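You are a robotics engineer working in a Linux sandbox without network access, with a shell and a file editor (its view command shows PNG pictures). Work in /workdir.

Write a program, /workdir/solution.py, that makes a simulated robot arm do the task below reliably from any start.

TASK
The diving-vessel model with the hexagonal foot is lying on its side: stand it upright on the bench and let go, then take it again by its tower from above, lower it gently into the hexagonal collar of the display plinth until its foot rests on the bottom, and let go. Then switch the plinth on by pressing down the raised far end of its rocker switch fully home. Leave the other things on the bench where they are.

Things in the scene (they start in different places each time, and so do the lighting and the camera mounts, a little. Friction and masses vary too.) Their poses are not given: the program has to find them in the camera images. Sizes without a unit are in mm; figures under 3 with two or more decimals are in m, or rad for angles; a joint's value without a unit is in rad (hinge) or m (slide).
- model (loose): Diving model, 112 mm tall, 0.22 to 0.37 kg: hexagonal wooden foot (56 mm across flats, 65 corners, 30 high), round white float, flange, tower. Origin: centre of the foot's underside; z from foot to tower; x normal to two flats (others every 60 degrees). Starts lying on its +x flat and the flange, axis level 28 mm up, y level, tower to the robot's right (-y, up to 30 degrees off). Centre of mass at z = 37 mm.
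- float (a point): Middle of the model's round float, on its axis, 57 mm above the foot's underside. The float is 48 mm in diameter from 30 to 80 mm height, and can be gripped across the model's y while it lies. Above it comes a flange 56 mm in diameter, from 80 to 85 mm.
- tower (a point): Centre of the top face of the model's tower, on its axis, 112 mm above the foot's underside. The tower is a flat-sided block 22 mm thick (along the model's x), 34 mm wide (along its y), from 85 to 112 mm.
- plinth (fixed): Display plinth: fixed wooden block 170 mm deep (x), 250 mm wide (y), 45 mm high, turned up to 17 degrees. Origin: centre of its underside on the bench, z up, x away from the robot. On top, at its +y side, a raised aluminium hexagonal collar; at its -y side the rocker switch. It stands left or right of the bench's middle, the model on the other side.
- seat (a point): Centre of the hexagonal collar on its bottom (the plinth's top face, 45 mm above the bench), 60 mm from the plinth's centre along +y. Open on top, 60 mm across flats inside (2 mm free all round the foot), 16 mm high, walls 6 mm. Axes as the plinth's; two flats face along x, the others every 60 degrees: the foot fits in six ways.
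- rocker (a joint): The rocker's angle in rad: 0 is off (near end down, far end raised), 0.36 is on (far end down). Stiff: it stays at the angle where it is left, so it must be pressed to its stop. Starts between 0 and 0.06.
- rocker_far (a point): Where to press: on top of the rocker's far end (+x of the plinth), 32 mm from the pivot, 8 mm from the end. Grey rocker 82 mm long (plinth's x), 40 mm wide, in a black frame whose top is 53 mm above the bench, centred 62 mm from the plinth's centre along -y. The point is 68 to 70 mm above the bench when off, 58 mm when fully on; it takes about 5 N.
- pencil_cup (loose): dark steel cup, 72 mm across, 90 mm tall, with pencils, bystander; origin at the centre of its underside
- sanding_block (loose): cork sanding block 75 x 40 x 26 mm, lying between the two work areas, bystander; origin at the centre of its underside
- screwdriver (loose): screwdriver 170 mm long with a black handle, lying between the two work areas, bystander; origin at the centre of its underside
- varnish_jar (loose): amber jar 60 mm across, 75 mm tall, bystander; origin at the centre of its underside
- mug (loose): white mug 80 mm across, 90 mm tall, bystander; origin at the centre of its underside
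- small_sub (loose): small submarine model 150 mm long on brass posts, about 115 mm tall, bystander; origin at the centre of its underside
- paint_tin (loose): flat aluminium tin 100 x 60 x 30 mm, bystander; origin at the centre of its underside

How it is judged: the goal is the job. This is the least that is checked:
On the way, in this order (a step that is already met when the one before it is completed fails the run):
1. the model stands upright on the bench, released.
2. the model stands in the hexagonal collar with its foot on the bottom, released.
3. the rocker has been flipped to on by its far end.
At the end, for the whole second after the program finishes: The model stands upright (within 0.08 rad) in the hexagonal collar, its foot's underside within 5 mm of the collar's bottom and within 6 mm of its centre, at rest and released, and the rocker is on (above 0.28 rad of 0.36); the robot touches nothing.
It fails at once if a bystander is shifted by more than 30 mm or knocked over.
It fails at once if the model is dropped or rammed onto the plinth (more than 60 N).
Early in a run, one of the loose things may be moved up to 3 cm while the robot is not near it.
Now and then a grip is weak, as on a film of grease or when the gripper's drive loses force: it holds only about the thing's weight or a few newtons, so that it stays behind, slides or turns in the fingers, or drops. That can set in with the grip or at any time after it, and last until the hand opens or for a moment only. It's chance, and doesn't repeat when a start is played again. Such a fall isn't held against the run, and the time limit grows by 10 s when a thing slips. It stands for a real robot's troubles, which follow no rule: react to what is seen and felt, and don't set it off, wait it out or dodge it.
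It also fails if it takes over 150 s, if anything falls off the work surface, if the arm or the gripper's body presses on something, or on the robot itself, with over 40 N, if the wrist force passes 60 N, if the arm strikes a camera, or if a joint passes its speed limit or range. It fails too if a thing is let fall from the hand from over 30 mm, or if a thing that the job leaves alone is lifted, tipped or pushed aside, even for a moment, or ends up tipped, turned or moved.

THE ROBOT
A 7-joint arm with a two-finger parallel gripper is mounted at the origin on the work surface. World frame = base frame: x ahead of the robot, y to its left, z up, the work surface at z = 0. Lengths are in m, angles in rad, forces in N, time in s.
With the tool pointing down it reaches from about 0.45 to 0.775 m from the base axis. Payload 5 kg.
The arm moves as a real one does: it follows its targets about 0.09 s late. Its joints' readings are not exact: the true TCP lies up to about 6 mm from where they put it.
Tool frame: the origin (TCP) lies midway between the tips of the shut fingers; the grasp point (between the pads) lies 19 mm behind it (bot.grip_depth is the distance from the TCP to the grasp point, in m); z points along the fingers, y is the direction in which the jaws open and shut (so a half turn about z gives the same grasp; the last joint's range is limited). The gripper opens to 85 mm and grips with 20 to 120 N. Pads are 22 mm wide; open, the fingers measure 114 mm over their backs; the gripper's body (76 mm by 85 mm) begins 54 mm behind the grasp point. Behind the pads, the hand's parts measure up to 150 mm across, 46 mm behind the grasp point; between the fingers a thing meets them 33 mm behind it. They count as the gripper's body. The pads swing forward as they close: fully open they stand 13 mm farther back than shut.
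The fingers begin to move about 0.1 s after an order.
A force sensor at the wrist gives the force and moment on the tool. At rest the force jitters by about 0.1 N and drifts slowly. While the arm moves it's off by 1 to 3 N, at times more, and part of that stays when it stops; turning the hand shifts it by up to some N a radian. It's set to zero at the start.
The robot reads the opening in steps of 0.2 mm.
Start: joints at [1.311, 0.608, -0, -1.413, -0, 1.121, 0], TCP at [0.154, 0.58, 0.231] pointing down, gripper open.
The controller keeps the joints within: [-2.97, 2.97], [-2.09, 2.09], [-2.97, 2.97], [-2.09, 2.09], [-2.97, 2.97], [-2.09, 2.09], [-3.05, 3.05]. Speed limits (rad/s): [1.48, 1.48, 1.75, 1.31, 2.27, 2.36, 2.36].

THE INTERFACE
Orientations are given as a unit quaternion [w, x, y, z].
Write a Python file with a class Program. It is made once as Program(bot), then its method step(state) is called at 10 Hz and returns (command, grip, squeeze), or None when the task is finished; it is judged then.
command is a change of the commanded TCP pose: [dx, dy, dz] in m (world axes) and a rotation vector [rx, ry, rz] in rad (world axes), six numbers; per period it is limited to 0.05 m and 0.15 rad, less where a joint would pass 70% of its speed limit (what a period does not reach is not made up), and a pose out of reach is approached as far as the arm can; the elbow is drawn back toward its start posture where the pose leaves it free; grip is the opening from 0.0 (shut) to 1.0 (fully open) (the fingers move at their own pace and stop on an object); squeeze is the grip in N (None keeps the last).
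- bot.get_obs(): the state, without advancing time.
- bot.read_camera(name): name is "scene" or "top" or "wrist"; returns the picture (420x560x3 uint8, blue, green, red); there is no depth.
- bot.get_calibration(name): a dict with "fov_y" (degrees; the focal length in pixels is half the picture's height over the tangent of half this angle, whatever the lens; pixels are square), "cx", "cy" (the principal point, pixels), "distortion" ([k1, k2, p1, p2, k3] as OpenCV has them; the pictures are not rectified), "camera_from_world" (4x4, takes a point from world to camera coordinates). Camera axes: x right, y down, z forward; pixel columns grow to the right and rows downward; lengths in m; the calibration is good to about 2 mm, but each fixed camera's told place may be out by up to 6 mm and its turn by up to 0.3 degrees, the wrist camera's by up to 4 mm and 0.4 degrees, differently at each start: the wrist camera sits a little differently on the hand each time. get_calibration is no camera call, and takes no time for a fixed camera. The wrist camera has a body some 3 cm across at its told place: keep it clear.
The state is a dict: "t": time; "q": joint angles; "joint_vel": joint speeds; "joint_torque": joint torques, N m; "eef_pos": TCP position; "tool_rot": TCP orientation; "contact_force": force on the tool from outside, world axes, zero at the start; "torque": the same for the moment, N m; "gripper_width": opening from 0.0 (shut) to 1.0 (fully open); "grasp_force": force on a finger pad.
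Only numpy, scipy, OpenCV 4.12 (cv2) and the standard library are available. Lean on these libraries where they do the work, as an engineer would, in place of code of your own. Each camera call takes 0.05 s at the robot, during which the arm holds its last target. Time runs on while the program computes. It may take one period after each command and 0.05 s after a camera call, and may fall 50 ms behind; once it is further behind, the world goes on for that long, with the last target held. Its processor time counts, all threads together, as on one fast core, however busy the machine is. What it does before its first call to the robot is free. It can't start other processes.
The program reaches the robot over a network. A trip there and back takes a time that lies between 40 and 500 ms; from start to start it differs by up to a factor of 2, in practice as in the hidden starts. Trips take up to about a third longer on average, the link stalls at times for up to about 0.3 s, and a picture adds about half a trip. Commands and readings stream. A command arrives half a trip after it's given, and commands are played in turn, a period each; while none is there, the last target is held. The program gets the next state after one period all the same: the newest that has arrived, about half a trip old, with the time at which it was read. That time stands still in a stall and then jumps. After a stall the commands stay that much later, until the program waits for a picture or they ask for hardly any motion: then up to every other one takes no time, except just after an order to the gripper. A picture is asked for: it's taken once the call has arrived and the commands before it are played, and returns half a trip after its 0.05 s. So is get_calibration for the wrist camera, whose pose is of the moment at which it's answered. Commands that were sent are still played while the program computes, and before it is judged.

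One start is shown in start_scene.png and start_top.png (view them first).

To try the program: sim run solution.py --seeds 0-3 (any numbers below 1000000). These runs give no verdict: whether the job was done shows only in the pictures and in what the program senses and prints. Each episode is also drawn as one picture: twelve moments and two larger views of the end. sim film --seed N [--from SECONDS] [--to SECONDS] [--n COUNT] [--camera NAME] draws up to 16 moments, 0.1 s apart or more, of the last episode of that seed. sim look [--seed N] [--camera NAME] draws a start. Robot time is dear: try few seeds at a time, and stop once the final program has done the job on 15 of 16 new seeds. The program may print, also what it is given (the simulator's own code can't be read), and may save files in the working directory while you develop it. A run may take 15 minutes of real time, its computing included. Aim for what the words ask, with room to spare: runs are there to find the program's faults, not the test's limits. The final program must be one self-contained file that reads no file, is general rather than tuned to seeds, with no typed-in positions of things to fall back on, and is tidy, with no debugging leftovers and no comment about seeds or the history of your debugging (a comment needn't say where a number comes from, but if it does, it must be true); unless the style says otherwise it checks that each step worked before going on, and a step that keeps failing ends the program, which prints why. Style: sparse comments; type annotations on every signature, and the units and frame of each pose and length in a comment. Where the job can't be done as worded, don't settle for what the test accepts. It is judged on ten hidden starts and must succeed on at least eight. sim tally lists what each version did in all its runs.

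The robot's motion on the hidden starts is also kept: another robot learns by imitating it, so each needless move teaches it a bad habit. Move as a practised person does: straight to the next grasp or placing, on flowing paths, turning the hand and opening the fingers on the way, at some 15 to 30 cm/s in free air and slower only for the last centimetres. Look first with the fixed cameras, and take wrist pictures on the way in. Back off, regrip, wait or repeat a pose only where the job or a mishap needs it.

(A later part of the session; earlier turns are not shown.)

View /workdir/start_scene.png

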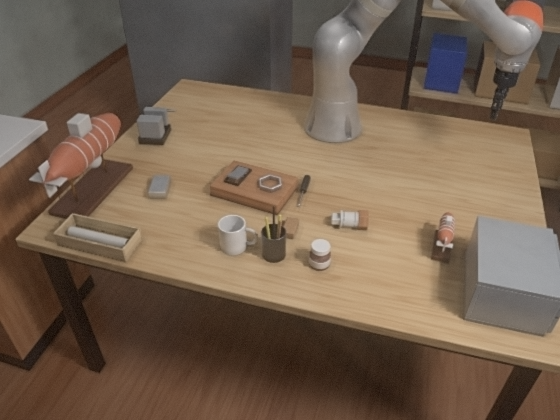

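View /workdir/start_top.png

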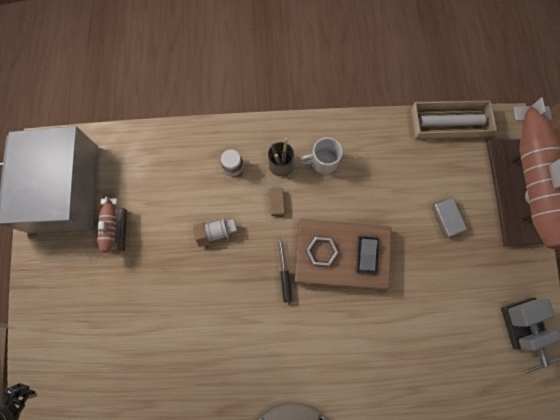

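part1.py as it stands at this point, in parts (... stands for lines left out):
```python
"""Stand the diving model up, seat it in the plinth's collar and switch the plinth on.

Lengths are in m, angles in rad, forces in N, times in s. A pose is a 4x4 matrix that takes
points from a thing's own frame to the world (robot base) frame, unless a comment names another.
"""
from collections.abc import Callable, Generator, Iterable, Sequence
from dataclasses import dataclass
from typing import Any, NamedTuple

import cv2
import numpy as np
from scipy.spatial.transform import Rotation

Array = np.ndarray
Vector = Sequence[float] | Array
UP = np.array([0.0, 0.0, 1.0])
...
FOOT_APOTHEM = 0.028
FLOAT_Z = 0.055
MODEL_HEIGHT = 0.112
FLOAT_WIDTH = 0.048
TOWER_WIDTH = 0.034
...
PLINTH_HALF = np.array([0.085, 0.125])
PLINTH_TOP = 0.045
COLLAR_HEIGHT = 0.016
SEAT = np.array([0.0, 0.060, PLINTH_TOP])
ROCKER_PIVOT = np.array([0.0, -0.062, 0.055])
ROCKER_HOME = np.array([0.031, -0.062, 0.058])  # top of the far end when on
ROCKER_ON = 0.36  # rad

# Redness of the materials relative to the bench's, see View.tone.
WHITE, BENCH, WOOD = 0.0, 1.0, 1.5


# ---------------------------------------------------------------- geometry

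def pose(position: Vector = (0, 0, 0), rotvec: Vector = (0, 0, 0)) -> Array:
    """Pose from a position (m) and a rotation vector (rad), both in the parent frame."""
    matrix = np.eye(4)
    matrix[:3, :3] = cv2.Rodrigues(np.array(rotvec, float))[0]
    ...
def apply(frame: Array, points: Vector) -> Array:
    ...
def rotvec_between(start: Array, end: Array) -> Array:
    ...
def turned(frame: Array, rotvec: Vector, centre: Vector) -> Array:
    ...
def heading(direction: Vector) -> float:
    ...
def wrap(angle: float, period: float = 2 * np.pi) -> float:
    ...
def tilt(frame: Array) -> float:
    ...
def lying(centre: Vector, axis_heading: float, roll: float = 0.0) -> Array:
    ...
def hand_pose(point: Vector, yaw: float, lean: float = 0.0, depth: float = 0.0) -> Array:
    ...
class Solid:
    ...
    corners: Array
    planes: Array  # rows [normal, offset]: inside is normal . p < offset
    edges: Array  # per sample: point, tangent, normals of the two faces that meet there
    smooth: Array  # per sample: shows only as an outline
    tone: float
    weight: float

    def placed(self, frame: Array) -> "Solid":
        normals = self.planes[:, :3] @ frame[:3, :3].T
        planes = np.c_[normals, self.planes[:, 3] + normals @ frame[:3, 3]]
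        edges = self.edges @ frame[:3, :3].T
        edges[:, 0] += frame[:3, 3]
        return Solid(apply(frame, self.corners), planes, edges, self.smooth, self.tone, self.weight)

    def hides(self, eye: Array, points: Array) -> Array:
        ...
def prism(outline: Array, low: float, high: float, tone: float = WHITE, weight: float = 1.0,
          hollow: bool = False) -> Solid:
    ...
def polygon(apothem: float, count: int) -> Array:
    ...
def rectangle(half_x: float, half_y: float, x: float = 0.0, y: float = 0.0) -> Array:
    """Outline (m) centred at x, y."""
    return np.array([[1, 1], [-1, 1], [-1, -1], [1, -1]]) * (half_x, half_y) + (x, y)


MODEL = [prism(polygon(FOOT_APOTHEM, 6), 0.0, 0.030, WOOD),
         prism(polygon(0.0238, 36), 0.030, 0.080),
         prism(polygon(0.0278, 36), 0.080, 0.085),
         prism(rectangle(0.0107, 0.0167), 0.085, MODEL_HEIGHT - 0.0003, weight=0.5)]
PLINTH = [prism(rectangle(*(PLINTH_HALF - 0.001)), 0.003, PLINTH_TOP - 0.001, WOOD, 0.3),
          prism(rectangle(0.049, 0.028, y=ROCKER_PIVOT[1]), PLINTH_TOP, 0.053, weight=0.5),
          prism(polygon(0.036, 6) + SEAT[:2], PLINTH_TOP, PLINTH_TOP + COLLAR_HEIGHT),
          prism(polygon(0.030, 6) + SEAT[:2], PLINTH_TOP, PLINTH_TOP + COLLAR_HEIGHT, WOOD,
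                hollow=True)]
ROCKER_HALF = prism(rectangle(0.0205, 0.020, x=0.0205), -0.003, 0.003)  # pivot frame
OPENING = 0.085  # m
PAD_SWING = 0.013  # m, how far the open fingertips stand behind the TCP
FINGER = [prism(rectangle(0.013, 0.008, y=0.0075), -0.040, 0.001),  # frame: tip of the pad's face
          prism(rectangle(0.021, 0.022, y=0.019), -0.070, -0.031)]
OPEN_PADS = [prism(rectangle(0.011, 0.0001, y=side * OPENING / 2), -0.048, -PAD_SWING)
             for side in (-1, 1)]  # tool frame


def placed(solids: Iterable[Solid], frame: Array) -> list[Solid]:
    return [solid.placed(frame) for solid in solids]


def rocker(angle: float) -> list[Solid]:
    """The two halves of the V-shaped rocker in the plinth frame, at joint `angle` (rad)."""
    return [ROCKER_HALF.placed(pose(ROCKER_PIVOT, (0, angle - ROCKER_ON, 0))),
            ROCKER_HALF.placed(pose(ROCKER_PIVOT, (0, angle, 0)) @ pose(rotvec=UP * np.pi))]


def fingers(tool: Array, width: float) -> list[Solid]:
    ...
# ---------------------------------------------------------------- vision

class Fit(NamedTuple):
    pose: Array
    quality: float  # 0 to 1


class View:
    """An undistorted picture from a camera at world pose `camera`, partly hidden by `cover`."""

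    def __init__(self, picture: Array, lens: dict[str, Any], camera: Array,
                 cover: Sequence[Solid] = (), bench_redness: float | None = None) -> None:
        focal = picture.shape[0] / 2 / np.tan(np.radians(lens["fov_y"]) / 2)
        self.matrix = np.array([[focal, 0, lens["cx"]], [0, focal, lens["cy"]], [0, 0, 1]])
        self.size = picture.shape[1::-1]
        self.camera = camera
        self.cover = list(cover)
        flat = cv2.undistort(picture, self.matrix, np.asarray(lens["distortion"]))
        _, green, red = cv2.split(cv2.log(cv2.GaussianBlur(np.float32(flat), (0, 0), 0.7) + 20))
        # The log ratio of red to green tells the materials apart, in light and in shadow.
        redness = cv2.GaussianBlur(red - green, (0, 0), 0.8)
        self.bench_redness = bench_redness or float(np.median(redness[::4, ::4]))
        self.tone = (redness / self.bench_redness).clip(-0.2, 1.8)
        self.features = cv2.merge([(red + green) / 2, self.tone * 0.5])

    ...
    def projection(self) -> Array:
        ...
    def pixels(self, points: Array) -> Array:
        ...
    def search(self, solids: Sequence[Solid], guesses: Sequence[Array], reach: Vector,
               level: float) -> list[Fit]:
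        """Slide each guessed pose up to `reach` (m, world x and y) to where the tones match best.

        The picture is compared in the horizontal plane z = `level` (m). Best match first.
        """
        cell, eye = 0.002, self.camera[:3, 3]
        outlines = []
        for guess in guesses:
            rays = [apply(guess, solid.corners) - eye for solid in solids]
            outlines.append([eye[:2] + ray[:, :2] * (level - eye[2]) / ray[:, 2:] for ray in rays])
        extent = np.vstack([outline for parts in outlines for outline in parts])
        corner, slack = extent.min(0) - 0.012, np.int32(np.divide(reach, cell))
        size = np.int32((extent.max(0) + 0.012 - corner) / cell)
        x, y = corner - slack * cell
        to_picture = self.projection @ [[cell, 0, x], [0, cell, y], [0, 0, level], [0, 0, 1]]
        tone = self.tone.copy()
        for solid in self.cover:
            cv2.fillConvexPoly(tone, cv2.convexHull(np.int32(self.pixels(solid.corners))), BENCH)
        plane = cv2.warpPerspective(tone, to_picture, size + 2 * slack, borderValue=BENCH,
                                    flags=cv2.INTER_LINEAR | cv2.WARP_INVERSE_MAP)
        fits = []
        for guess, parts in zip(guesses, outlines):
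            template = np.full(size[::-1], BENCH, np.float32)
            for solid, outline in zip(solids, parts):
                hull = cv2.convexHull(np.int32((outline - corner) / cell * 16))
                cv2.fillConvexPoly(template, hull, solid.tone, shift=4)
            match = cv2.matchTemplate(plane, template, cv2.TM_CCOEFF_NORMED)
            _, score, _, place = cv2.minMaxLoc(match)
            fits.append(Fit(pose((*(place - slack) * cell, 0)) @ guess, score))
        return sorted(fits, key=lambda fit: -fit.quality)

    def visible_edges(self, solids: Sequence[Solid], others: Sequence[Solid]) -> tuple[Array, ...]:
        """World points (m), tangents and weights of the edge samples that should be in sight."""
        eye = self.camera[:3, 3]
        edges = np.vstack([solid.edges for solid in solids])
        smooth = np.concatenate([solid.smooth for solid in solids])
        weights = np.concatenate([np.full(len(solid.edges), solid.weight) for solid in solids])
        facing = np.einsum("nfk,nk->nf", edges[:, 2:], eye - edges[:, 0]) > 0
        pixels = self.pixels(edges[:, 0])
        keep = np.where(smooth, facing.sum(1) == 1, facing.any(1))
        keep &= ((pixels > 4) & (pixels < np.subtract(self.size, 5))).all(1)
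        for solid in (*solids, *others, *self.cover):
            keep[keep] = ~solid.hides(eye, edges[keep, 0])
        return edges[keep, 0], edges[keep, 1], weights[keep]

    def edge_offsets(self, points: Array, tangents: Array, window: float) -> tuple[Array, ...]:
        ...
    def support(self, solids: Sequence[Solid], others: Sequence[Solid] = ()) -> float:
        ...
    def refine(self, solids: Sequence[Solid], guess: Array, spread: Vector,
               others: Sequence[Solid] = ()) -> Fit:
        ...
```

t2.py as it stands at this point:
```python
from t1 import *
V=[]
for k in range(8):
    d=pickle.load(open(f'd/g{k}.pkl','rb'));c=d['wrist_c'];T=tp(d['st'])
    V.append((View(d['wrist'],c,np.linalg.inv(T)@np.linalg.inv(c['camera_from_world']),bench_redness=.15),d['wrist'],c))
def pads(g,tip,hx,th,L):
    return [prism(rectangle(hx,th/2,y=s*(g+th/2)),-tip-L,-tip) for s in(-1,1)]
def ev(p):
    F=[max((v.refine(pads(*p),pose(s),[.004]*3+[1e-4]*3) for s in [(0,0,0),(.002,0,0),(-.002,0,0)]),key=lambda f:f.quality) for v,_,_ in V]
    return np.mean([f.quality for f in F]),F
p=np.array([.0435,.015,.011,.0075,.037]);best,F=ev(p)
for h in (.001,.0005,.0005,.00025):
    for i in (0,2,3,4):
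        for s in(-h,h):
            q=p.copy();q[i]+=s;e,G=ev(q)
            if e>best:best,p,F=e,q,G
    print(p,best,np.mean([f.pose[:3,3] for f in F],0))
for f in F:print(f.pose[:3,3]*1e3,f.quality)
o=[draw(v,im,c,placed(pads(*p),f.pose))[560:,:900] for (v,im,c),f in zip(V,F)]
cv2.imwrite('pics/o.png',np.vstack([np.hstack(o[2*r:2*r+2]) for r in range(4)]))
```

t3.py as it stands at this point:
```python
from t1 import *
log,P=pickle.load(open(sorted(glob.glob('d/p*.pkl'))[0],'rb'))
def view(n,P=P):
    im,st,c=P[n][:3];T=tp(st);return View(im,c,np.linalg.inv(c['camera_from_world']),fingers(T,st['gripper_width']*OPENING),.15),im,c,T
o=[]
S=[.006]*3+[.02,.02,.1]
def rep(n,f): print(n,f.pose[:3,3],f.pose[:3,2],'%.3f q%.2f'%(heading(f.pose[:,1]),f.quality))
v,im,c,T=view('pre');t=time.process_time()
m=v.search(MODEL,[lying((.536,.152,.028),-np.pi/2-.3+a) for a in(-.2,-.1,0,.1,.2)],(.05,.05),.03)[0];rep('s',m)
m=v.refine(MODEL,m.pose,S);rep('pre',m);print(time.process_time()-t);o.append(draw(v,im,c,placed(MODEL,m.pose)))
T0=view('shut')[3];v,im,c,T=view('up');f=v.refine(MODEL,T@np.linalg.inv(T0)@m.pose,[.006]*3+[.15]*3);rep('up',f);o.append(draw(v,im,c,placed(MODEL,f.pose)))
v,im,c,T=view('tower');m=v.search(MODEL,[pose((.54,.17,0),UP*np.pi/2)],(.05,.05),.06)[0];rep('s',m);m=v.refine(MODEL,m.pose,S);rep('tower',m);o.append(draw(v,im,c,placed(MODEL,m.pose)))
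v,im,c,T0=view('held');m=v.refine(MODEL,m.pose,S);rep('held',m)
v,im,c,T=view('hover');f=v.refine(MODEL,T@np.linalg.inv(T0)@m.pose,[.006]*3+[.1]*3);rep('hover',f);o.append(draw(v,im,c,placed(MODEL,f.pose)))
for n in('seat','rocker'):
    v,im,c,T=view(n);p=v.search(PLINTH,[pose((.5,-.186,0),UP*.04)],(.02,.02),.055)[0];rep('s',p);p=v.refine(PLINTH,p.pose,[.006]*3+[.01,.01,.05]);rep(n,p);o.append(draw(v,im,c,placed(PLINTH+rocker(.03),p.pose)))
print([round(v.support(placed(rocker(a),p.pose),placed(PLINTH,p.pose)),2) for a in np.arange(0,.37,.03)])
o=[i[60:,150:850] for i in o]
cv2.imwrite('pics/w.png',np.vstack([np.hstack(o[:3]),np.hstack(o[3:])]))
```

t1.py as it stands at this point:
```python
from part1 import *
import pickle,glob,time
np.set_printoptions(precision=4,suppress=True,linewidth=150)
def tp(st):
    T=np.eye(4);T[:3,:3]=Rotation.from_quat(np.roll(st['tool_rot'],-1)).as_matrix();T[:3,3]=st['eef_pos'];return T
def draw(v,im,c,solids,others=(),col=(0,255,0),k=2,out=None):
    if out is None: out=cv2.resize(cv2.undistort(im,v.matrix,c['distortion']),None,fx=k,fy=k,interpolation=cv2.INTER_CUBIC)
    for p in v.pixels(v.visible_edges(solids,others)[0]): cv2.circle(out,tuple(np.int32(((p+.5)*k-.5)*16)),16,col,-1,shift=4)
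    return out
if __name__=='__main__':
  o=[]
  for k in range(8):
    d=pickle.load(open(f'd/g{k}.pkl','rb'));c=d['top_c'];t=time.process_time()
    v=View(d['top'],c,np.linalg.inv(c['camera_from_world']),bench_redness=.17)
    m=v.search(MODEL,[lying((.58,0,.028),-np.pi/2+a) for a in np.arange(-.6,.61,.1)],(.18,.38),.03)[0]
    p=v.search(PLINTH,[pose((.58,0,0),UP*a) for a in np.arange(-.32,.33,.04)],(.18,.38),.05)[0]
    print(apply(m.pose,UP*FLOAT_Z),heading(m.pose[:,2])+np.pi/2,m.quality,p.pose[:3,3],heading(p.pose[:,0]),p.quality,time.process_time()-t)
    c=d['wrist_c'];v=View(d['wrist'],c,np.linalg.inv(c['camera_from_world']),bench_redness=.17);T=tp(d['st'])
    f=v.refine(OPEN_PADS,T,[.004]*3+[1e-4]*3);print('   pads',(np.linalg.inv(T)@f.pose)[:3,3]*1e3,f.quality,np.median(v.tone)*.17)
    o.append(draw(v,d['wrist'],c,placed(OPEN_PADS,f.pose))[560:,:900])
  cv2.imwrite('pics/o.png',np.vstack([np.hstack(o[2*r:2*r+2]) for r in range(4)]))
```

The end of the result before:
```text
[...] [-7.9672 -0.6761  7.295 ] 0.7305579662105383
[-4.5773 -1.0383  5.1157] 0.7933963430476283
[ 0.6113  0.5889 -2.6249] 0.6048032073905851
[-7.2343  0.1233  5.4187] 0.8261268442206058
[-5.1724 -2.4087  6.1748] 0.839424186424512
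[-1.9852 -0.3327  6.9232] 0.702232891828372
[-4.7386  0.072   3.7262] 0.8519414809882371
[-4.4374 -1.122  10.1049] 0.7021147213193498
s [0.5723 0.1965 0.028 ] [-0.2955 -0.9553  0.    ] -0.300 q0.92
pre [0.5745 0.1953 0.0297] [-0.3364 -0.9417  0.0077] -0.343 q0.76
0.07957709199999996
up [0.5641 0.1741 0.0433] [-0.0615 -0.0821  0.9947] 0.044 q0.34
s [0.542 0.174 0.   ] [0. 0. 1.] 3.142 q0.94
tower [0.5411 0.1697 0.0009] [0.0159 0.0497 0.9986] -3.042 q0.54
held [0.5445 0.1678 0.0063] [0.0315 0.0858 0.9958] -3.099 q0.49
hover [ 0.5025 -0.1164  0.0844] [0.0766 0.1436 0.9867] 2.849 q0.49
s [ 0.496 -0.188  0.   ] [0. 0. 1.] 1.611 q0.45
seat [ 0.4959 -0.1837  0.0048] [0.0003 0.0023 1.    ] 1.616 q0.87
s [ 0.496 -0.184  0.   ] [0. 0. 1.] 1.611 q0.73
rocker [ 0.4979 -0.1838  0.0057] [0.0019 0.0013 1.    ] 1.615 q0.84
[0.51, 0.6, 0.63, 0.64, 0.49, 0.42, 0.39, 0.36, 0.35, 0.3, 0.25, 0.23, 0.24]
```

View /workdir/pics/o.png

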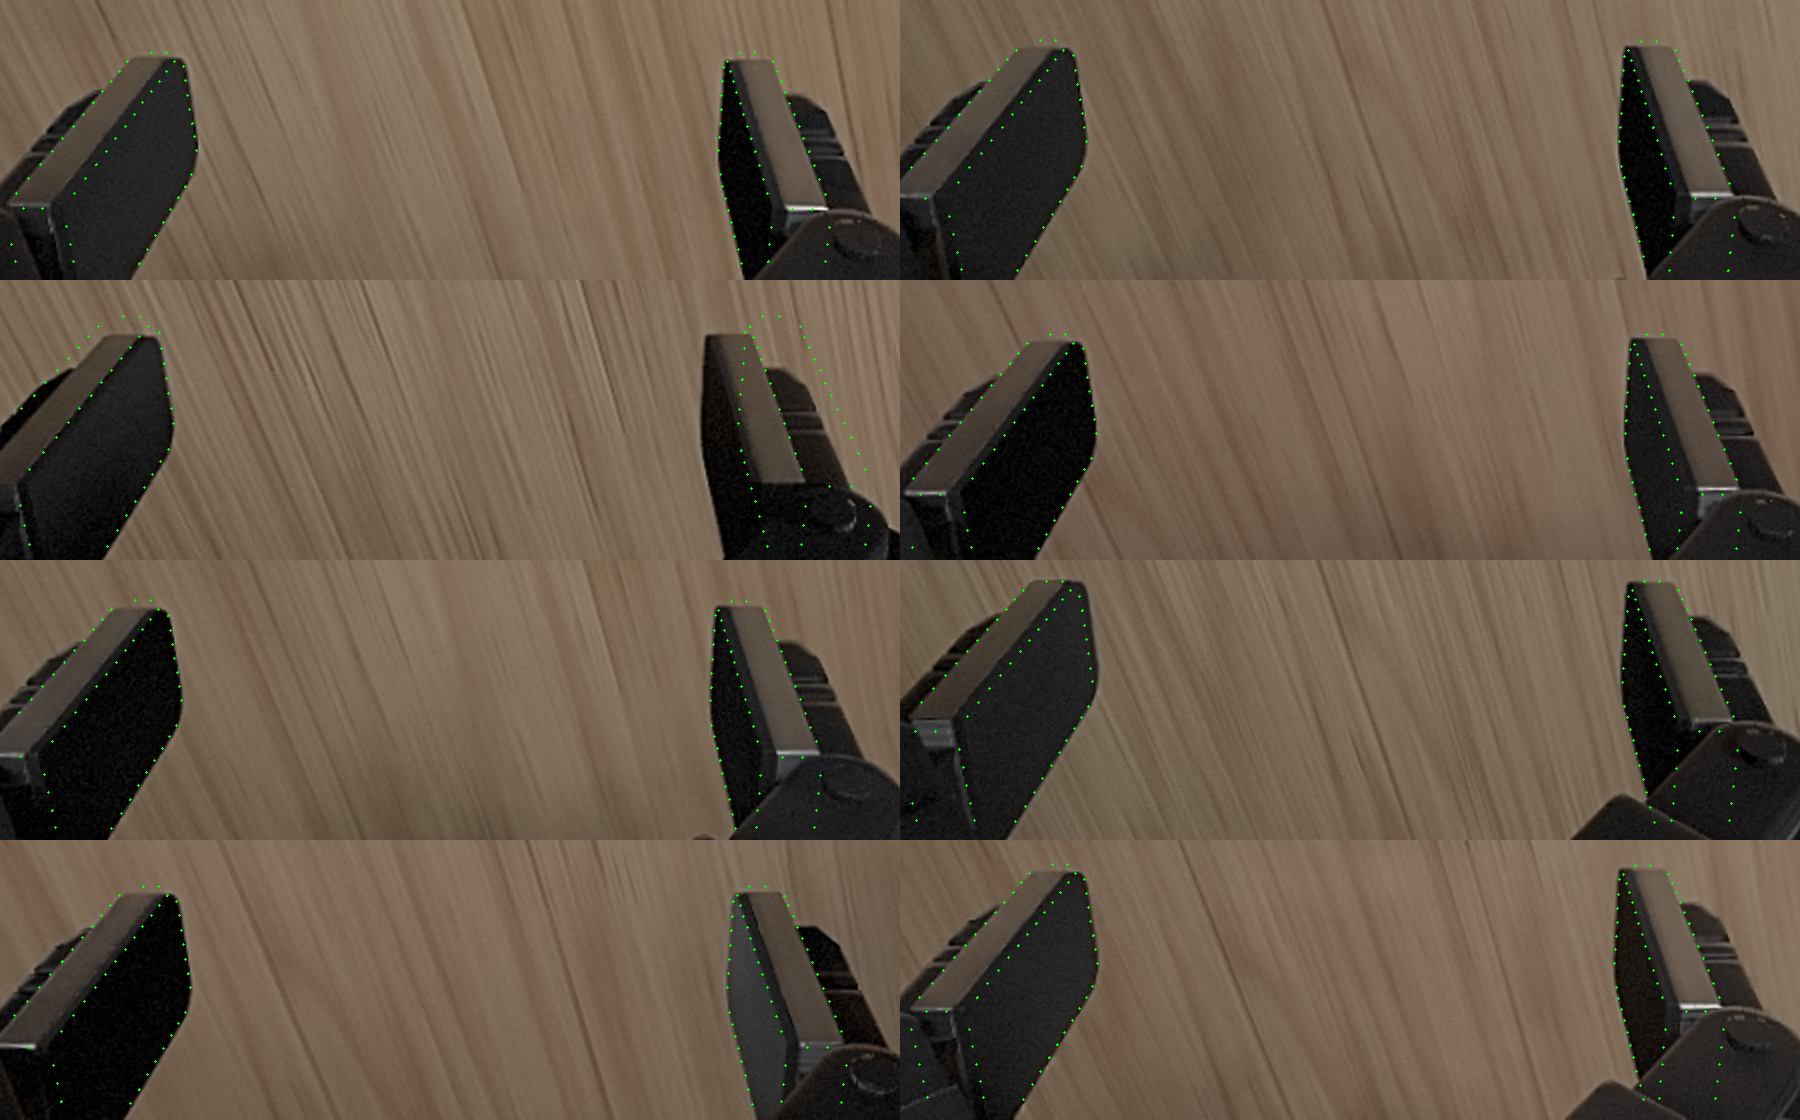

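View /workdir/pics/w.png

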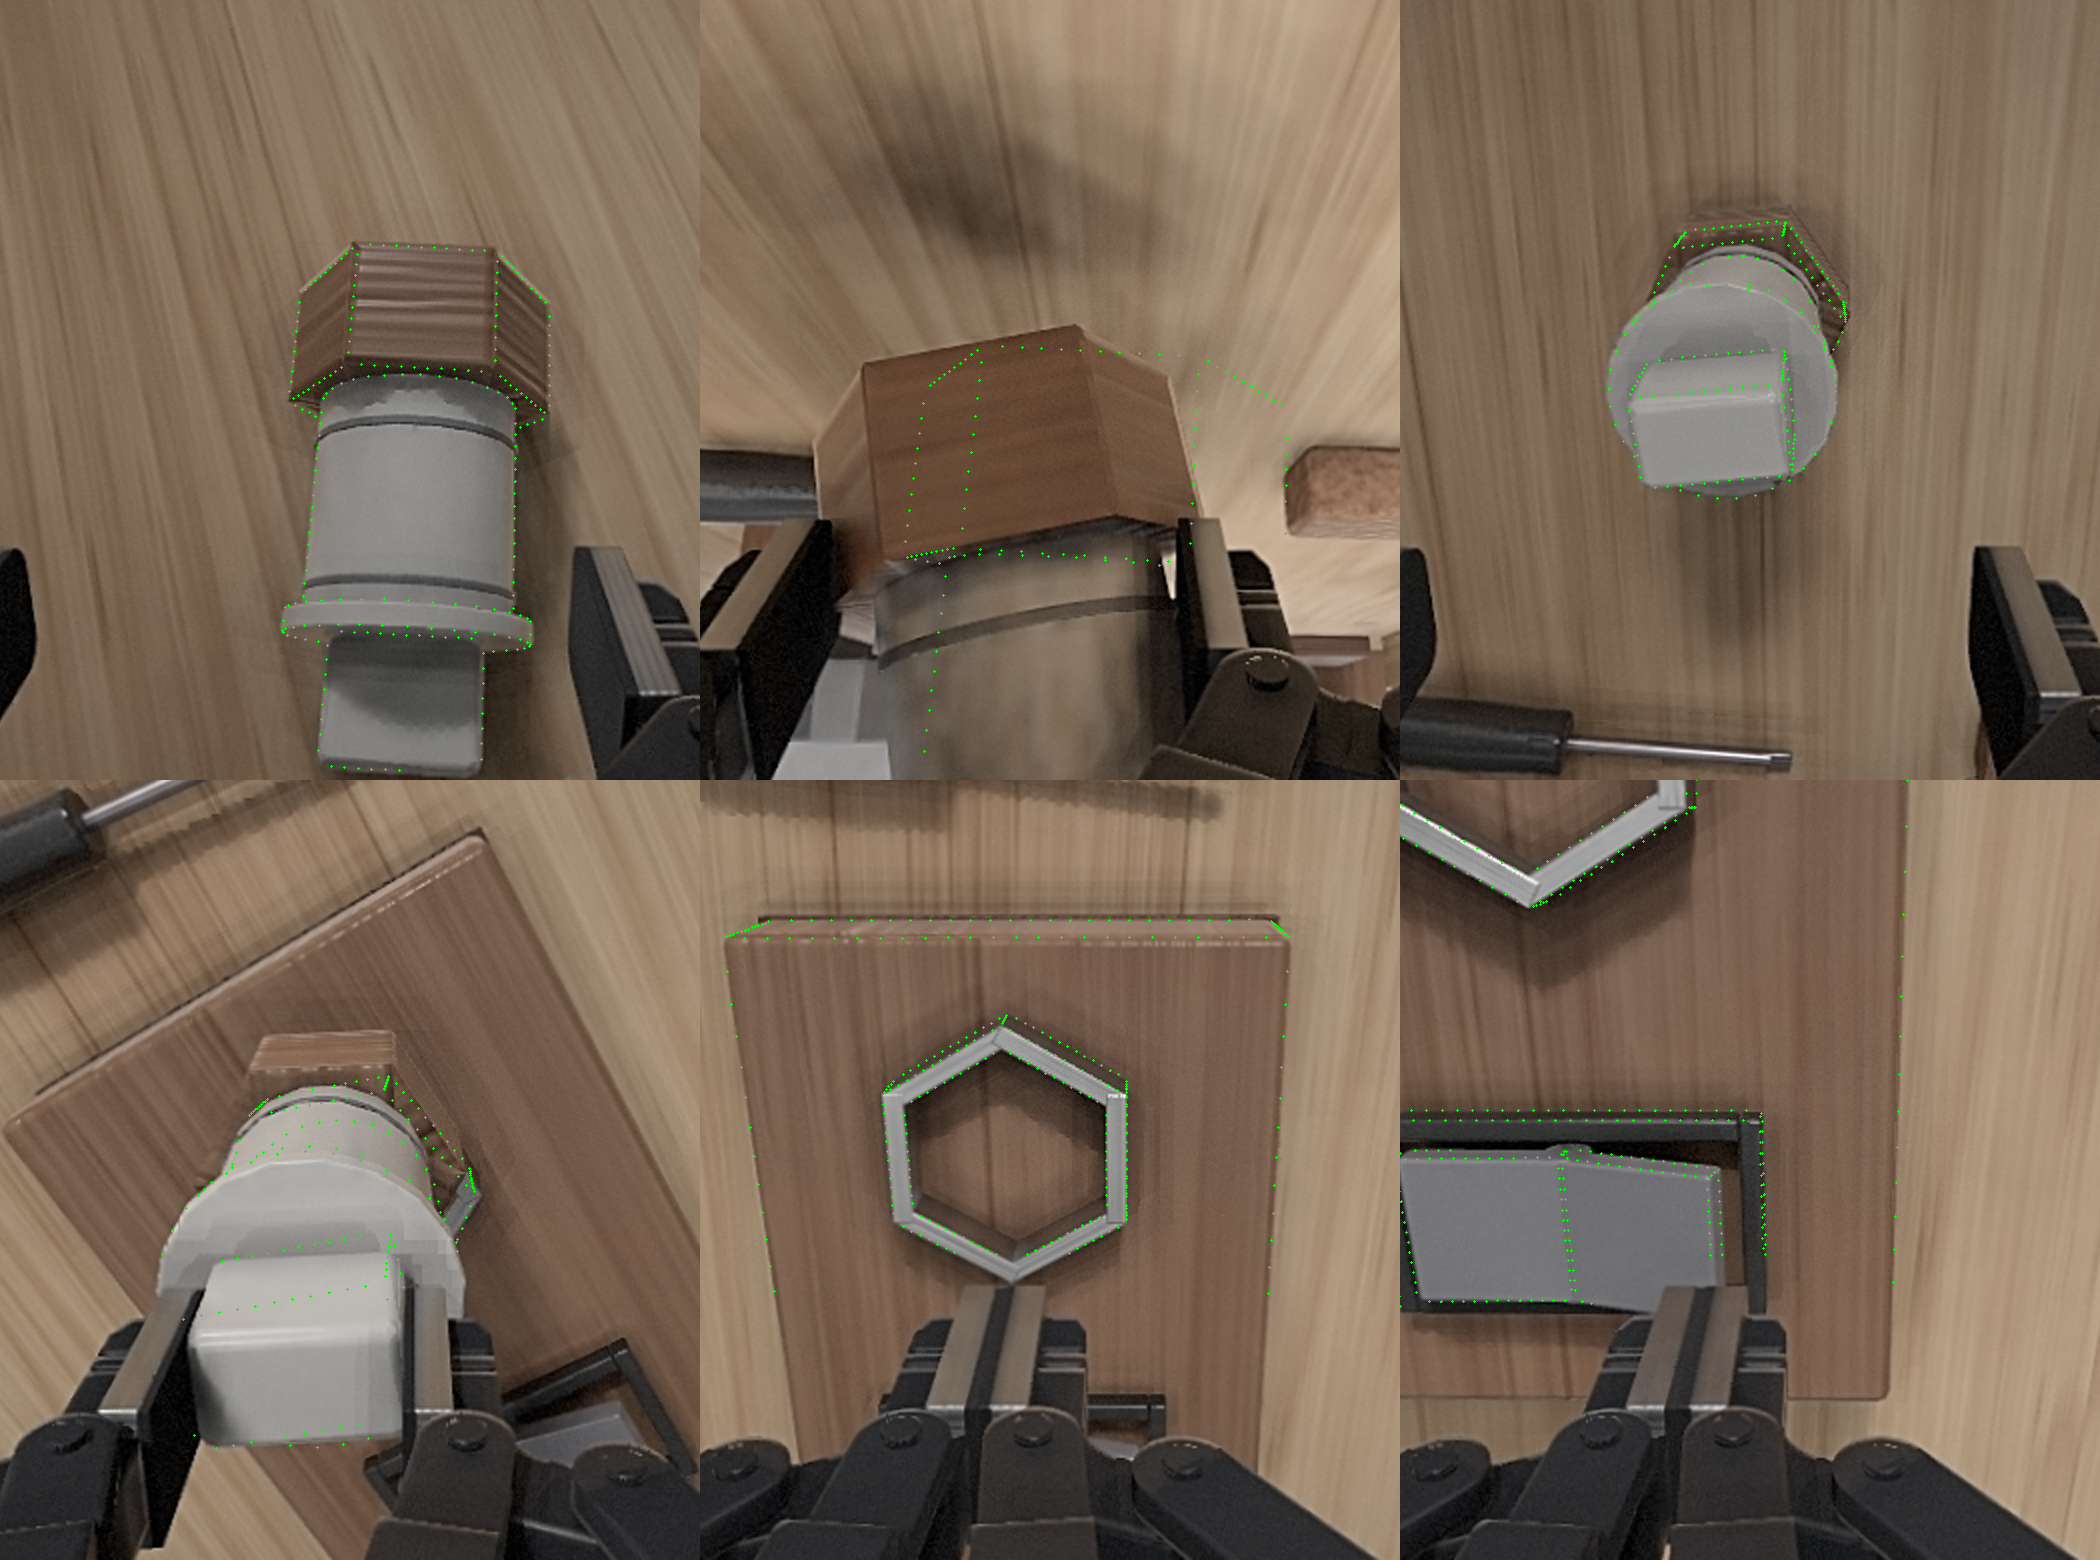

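```bash
cd /workdir; python3 - <<'E'
s=open('part1.py').read()
a=s.index("    def visible_edges")
s=s[:a]+'''    def edges(self, solids: Sequence[Solid], others: Sequence[Solid]) -> Edges:
        """The edge samples of `solids` that should be in sight among `others` (world frame)."""
        eye = self.camera[:3, 3]
        edges = np.vstack([solid.edges for solid in solids])
        smooth = np.concatenate([solid.smooth for solid in solids])
        weights = np.concatenate([np.full(len(solid.edges), solid.weight) for solid in solids])
        facing = np.einsum("nfk,nk->nf", edges[:, 2:], eye - edges[:, 0]) > 0
        pixels = self.pixels(edges[:, 0])
        keep = np.where(smooth, facing.sum(1) == 1, facing.any(1))
        keep &= ((pixels > 4) & (pixels < np.subtract(self.size, 5))).all(1)
        for solid in (*solids, *others, *self.cover):
            keep[keep] = ~solid.hides(eye, edges[keep, 0])
        points, pixels = edges[keep, 0], pixels[keep]
        along = self.pixels(points + 1e-4 * edges[keep, 1]) - pixels
        normals = along[:, ::-1] * (1, -1) / (np.linalg.norm(along, axis=1, keepdims=True) + 1e-12)
        drawing = np.full(self.size[::-1], BENCH, np.float32)
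        for solid in self.back_to_front([*others, *solids]):
            paint(drawing, self.pixels(solid.corners), solid.tone)
        ahead, behind = (drawing[tuple(np.int32(pixels + side * normals + 0.5).T[::-1])]
                         for side in (2, -2))
        return Edges(points, pixels, normals, np.sign(ahead - behind), weights[keep])

    def back_to_front(self, solids: Sequence[Solid]) -> list[Solid]:
        """Order for painting solids (world frame) that are stacked on one another."""
        return sorted(solids, key=lambda solid: solid.corners[:, 2].max() * self.camera[2, 3])

    def match(self, edges: Edges, window: float) -> tuple[Array, Array]:
        """Offset (px) and contrast of the likeliest picture edge within about `window` px of each
        sample. Where the material changes, the tone must step the right way."""
        steps = np.arange(-int(2 * window) - 3, int(2 * window) + 4)
        along, profile = edges.normals[:, ::-1] * (1, -1), 0
        for shift in (-1.5, 0, 1.5):
            grid = (edges.pixels + shift * along)[:, None] + steps[:, None] * edges.normals[:, None]
            profile += cv2.remap(self.features, np.float32(grid), None, cv2.INTER_LINEAR,
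                                 borderMode=cv2.BORDER_REPLICATE) / 3
        light, tone = np.moveaxis(profile[:, 2:] - profile[:, :-2], 2, 0)
        light = np.abs(light) / profile[..., 0].mean(1, keepdims=True)
        rise = (tone * edges.rise[:, None]).clip(min=0)
        slope = np.where(edges.rise[:, None] == 0, light, rise + np.minimum(light, 2 * rise))
        before, here, after = slope[:, :-2], slope[:, 1:-1], slope[:, 2:]
        peaks = here * ((here >= before) & (here > after))
        best = (peaks * np.exp(-(steps[2:-2] / window) ** 2 / 2)).argmax(1)
        pick = np.arange(len(best)), best
        curve = (before - 2 * here + after)[pick].clip(max=-1e-6)
        return steps[2:-2][best] + ((before - after)[pick] / curve / 2).clip(-0.5, 0.5), peaks[pick]

    def support(self, solids: Sequence[Solid], others: Sequence[Solid] = ()) -> float:
        """Share of the visible edges of `solids` (world frame) that the picture shows."""
        edges = self.edges(solids, others)
        if len(edges.points) < MIN_SAMPLES:
            return 0.0
        offsets, contrast = self.match(edges, 2.0)
        return float(np.average(np.exp(-(offsets / 2) ** 2) * (contrast / 0.15).clip(max=1),
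                                weights=edges.weights * np.where(edges.rise, 1.0, 0.3)))

    def refine(self, solids: Sequence[Solid], guess: Array, spread: Vector,
               others: Sequence[Solid] = ()) -> Fit:
        """Fit a pose to the picture's edges. `spread` is how far the guess may be out, along
        (m) and about (rad) the world axes; `others` are solids in the world that may hide it."""
        frame, moved = guess, np.zeros(6)
        middle = np.mean([solid.corners.mean(0) for solid in solids], 0)
        for window in (14, 10, 7, 5, 3, 2, 2):
            edges = self.edges(placed(solids, frame), others)
            if len(edges.points) < MIN_SAMPLES:
                return Fit(guess, 0.0)
            offsets, contrast = self.match(edges, window)
            weights = edges.weights * (contrast / 0.3).clip(max=1)
            weights *= np.where(edges.rise, 1.0, 0.4 if window < 4 else 0.0)
            centre = apply(frame, middle)
            shift = np.stack([((self.pixels(edges.points + nudge) - edges.pixels)
                               * edges.normals).sum(1) / 1e-5 for nudge in np.eye(3) * 1e-5], 1)
            jacobian = np.c_[shift, np.cross(edges.points - centre, shift)]
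            step, prior = np.zeros(6), np.diag(2.0 * window / np.square(spread))
            for scale in (1.0, 0.5, 0.35):
                misfit = (offsets - jacobian @ step) / (scale * window)
                weighted = jacobian.T * weights / (1 + misfit ** 2)
                step = np.linalg.solve(weighted @ jacobian + prior,
                                       weighted @ offsets - prior @ moved)
            frame, moved = pose(step[:3]) @ turned(frame, step[3:], centre), moved + step
        return Fit(frame, self.support(placed(solids, frame), others))
'''
s=s.replace('''    def back_to_front(self, solids: Sequence[Solid]) -> list[Solid]:
        """Order for painting solids (world frame) that are stacked on one another."""
        return sorted(solids, key=lambda solid: solid.corners[:, 2].max() * self.camera[2, 3])
''','''    def back_to_front(self, solids: Sequence[Solid]) -> Sequence[Solid]:
        """Painting order of a thing's solids, which are listed from its underside up."""
        underside = solids[0].planes[-1]
        return solids[::-1] if underside[:3] @ self.camera[:3, 3] > underside[3] else solids
''')
s=s.replace("self.back_to_front([*others, *solids])","(*others, *self.back_to_front(solids))")
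s=s.replace('''class View:''','''class Edges(NamedTuple):
    points: Array  # m, world
    pixels: Array
    normals: Array  # unit vectors in the picture
    rise: Array  # sign of the tone's expected step along the normal
    weights: Array


def paint(image: Array, pixels: Array, value: float) -> None:
    """Fill the convex hull of `pixels`."""
    cv2.fillConvexPoly(image, cv2.convexHull(np.int32(pixels.clip(-1e4, 1e4) * 16)), value, shift=4)


class View:''')
s=s.replace("cv2.fillConvexPoly(tone, cv2.convexHull(np.int32(self.pixels(solid.corners))), BENCH)","paint(tone, self.pixels(solid.corners), BENCH)")
s=s.replace('''                hull = cv2.convexHull(np.int32((outline - corner) / cell * 16))
                cv2.fillConvexPoly(template, hull, solid.tone, shift=4)
''','''                paint(template, (outline - corner) / cell, solid.tone)
''')
s=s.replace("_, green, red = cv2.split(cv2.log(cv2.GaussianBlur(np.float32(flat), (0, 0), 0.7) + 20))","_, green, red = cv2.split(cv2.GaussianBlur(np.float32(flat), (0, 0), 0.7) + 20)")
s=s.replace("cv2.GaussianBlur(red - green, (0, 0), 0.8)","cv2.GaussianBlur(cv2.log(red / green), (0, 0), 0.8)")
s=s.replace("[(red + green) / 2, self.tone * 0.5]","[red + green, self.tone]")
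s=s.replace("WHITE, BENCH, WOOD = 0.0, 1.0, 1.5\n","WHITE, BENCH, WOOD = 0.0, 1.0, 1.5\nMIN_SAMPLES = 20\n")
a=s.index("PLINTH = [");b=s.index("ROCKER_HALF")
s=s[:a]+'''RIM = PLINTH_TOP + COLLAR_HEIGHT
PLINTH = [prism(rectangle(*(PLINTH_HALF - 0.001)), 0.003, PLINTH_TOP - 0.001, WOOD, 0.4),
          prism(rectangle(0.049, 0.028, y=ROCKER_PIVOT[1]), PLINTH_TOP, 0.053, weight=0.3),
          prism(polygon(0.036, 6) + SEAT[:2], RIM - 0.0003, RIM),
          prism(polygon(0.030, 6) + SEAT[:2], RIM - 0.0003, RIM, WOOD, hollow=True)]
'''+s[b:]
a=s.index("OPEN_PADS");b=s.index("def placed")
s=s[:a]+'''

def open_pad(side: int) -> Solid:
    """Face of a fully open pad (tool frame), with the edges that the wrist camera sees outlined."""
    pad = prism(rectangle(0.011, 0.0001, y=side * 0.043), -0.040, -0.015)
    outlined = (pad.edges[:, 0, 0] < 0.009) & (pad.edges[:, 0, 2] > -0.039)
    return replace(pad, edges=pad.edges[outlined], smooth=pad.smooth[outlined])


'''+s[b:]
s=s.replace("import dataclass","import dataclass, replace")
open('part1.py','w').write(s)
E
sed -i 's/v.pixels(v.visible_edges(solids,others)\[0\])/v.edges(solids,others).pixels/' t1.py
cat > t2.py <<'E'
from t1 import *
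o=[];X=[]
for k in range(8):
    d=pickle.load(open(f'd/g{k}.pkl','rb'));c=d['wrist_c'];T=tp(d['st'])
    v=View(d['wrist'],c,np.linalg.inv(T)@np.linalg.inv(c['camera_from_world']),bench_redness=.14)
    pads=[open_pad(-1),open_pad(1)];f=v.refine(pads,pose(),[.01]*3+[1e-4]*3);print(f.pose[:3,3]*1e3,f.quality);X.append(f.pose[:3,3])
    o.append(draw(v,d['wrist'],c,placed(pads,f.pose))[560:,:900])
print(np.mean(X,0))
cv2.imwrite('pics/o.png',np.vstack([np.hstack(o[2*r:2*r+2]) for r in range(4)]))
E
python3 t2.py
python3 - <<'E'
s=open('t3.py').read()
s=s.replace("f=v.refine(MODEL,T@np.linalg.inv(T0)@m.pose,[.006]*3+[.15]*3)","G=np.linalg.inv(T0)@m.pose;G[1,3]=0;f=v.refine(MODEL,T@G,[.01]*3+[.2]*3)")
s=s.replace("m=v.refine(MODEL,m.pose,S);rep('held',m)","m=v.refine(MODEL,m.pose,S);rep('held',m);print(np.linalg.inv(T0)@m.pose)")
s=s.replace("[.006]*3+[.1]*3);rep('hover',f)","[.006]*3+[.1]*3,placed(PLINTH,pose((.497,-.184,.005),UP*.045)));rep('hover',f);print(np.linalg.inv(T)@f.pose)")
s=s.replace("PLINTH+rocker(.03)","PLINTH").replace(",.15),im",",.14),im")
s+="\ncv2.imwrite('pics/t.png',np.hstack([(view(n)[0].tone*120+30).astype('u1') for n in('up','tower','hover')]))"
open('t3.py','w').write(s)
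E
python3 t3.py
```

View /workdir/pics/w.png

View /workdir/pics/t.png

```text
Traceback (most recent call last):
  File "/workdir/t2.py", line 1, in <module>
    from t1 import *
  File "/workdir/t1.py", line 1, in <module>
    from part1 import *
  File "/workdir/part1.py", line 183
    def hides(self, eye: Array, points: Array) -> Array:
                                                        ^
IndentationError: unindent does not match any outer indentation level
Traceback (most recent call last):
  File "/workdir/t3.py", line 1, in <module>
    from t1 import *
  File "/workdir/t1.py", line 1, in <module>
    from part1 import *
  File "/workdir/part1.py", line 183
    def hides(self, eye: Array, points: Array) -> Array:
                                                        ^
IndentationError: unindent does not match any outer indentation level
```

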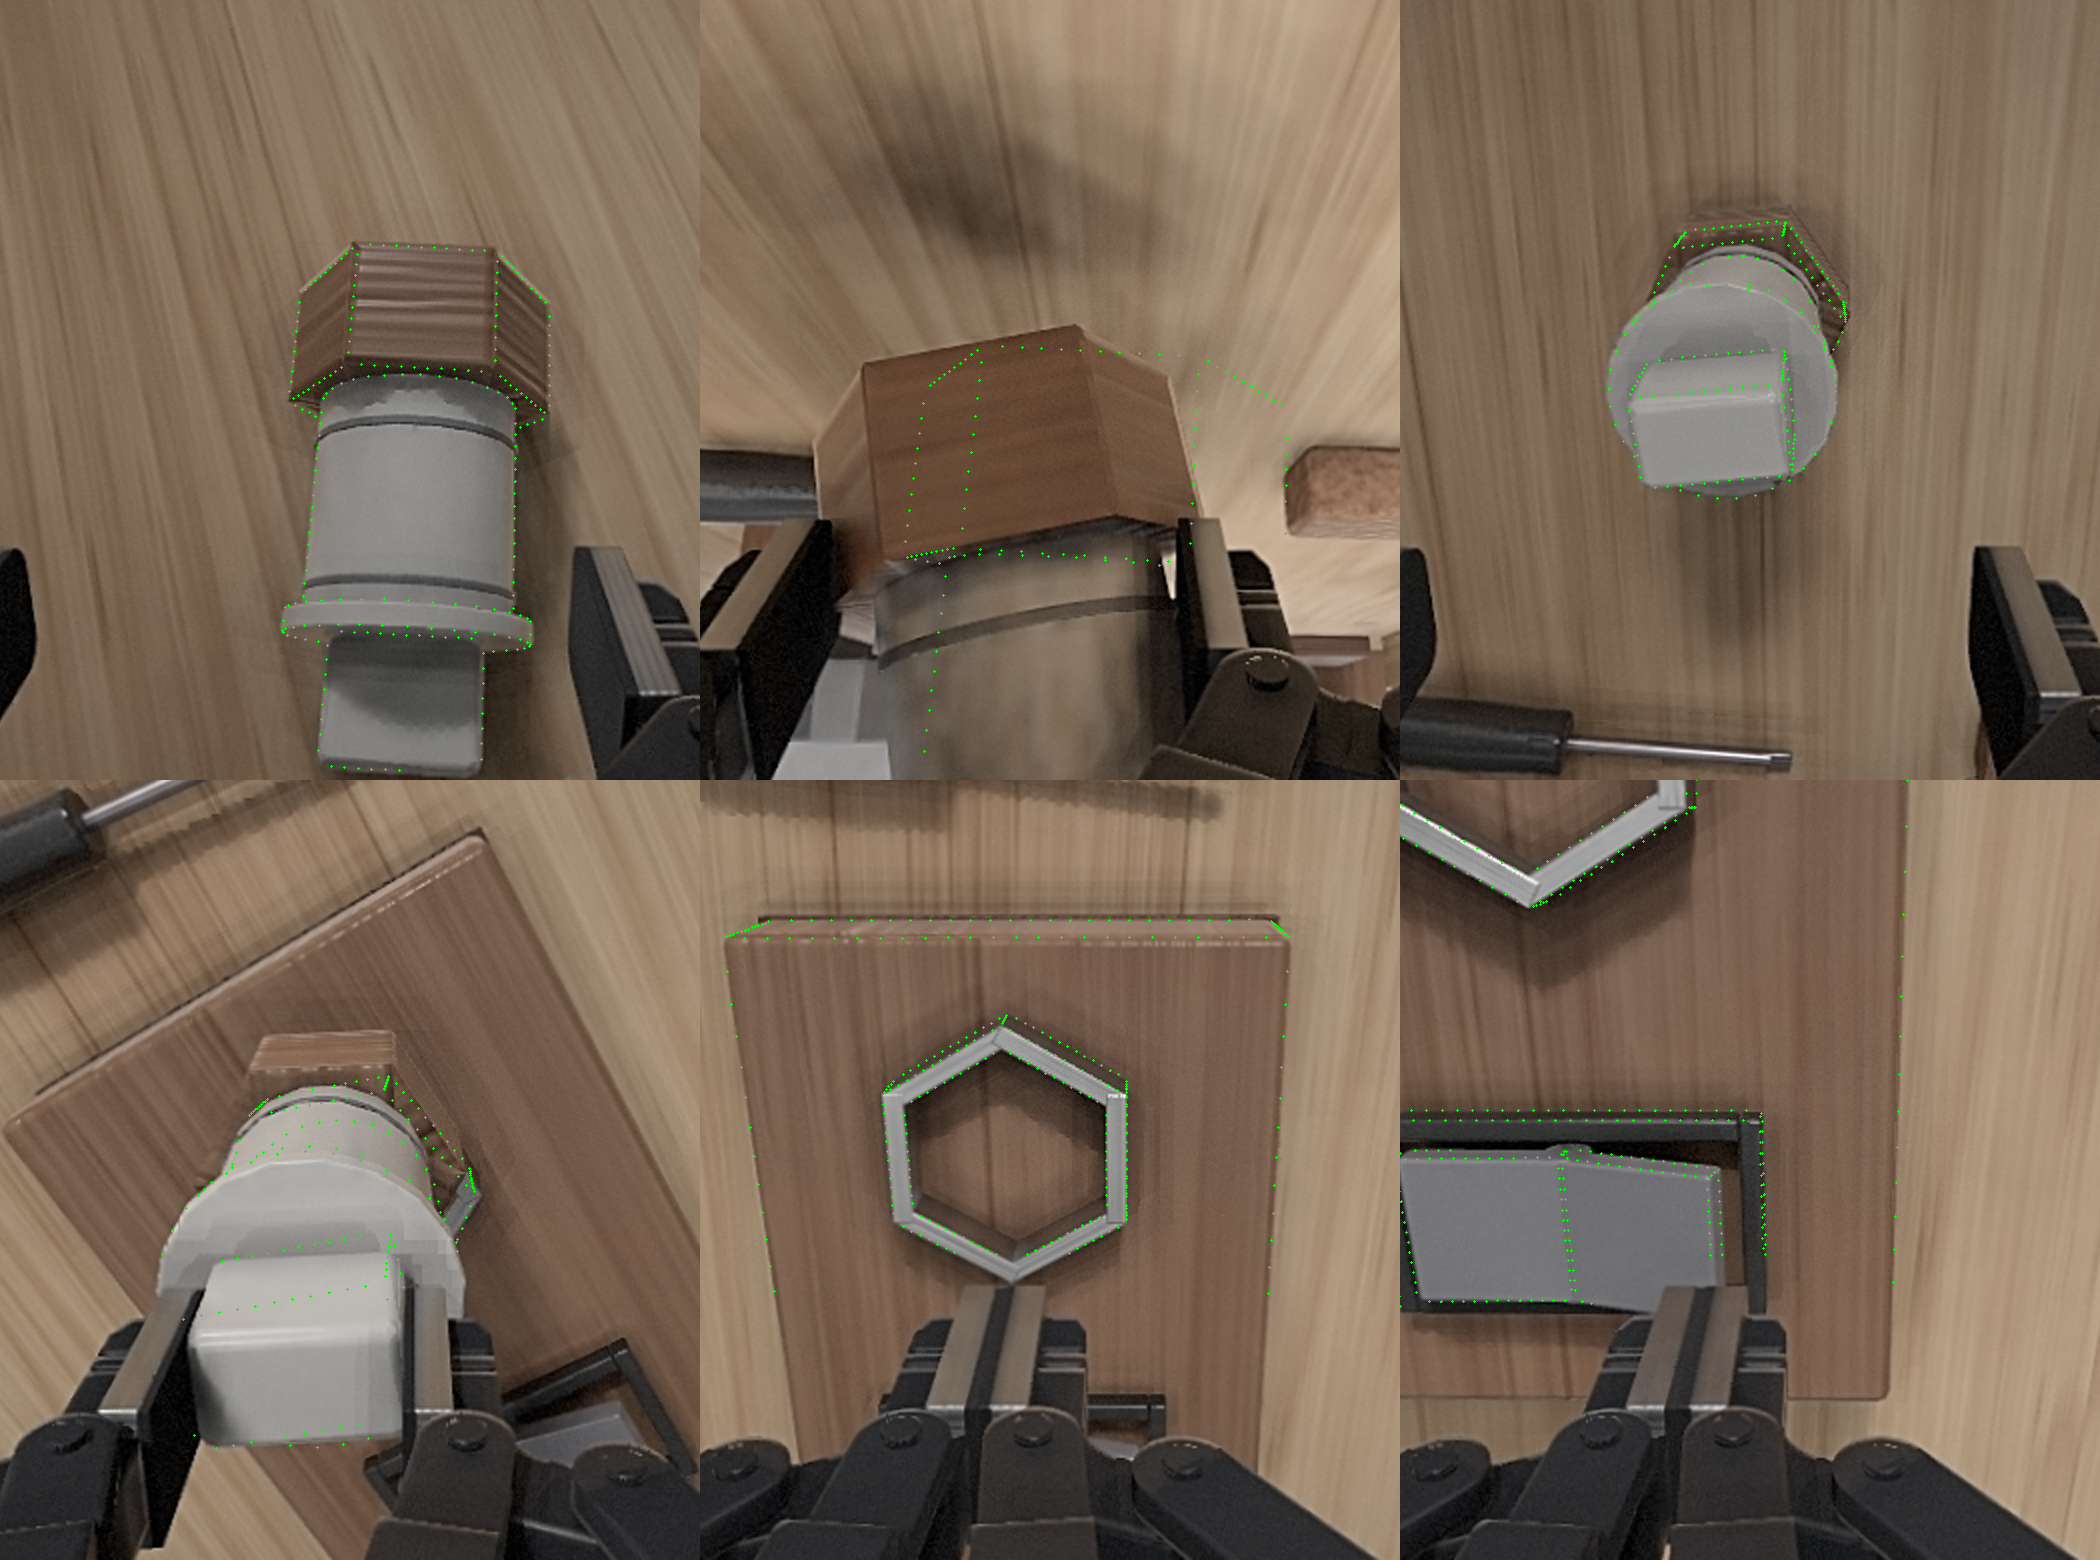

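```text
The path /workdir/pics/t.png does not exist. Please provide a valid path.
```

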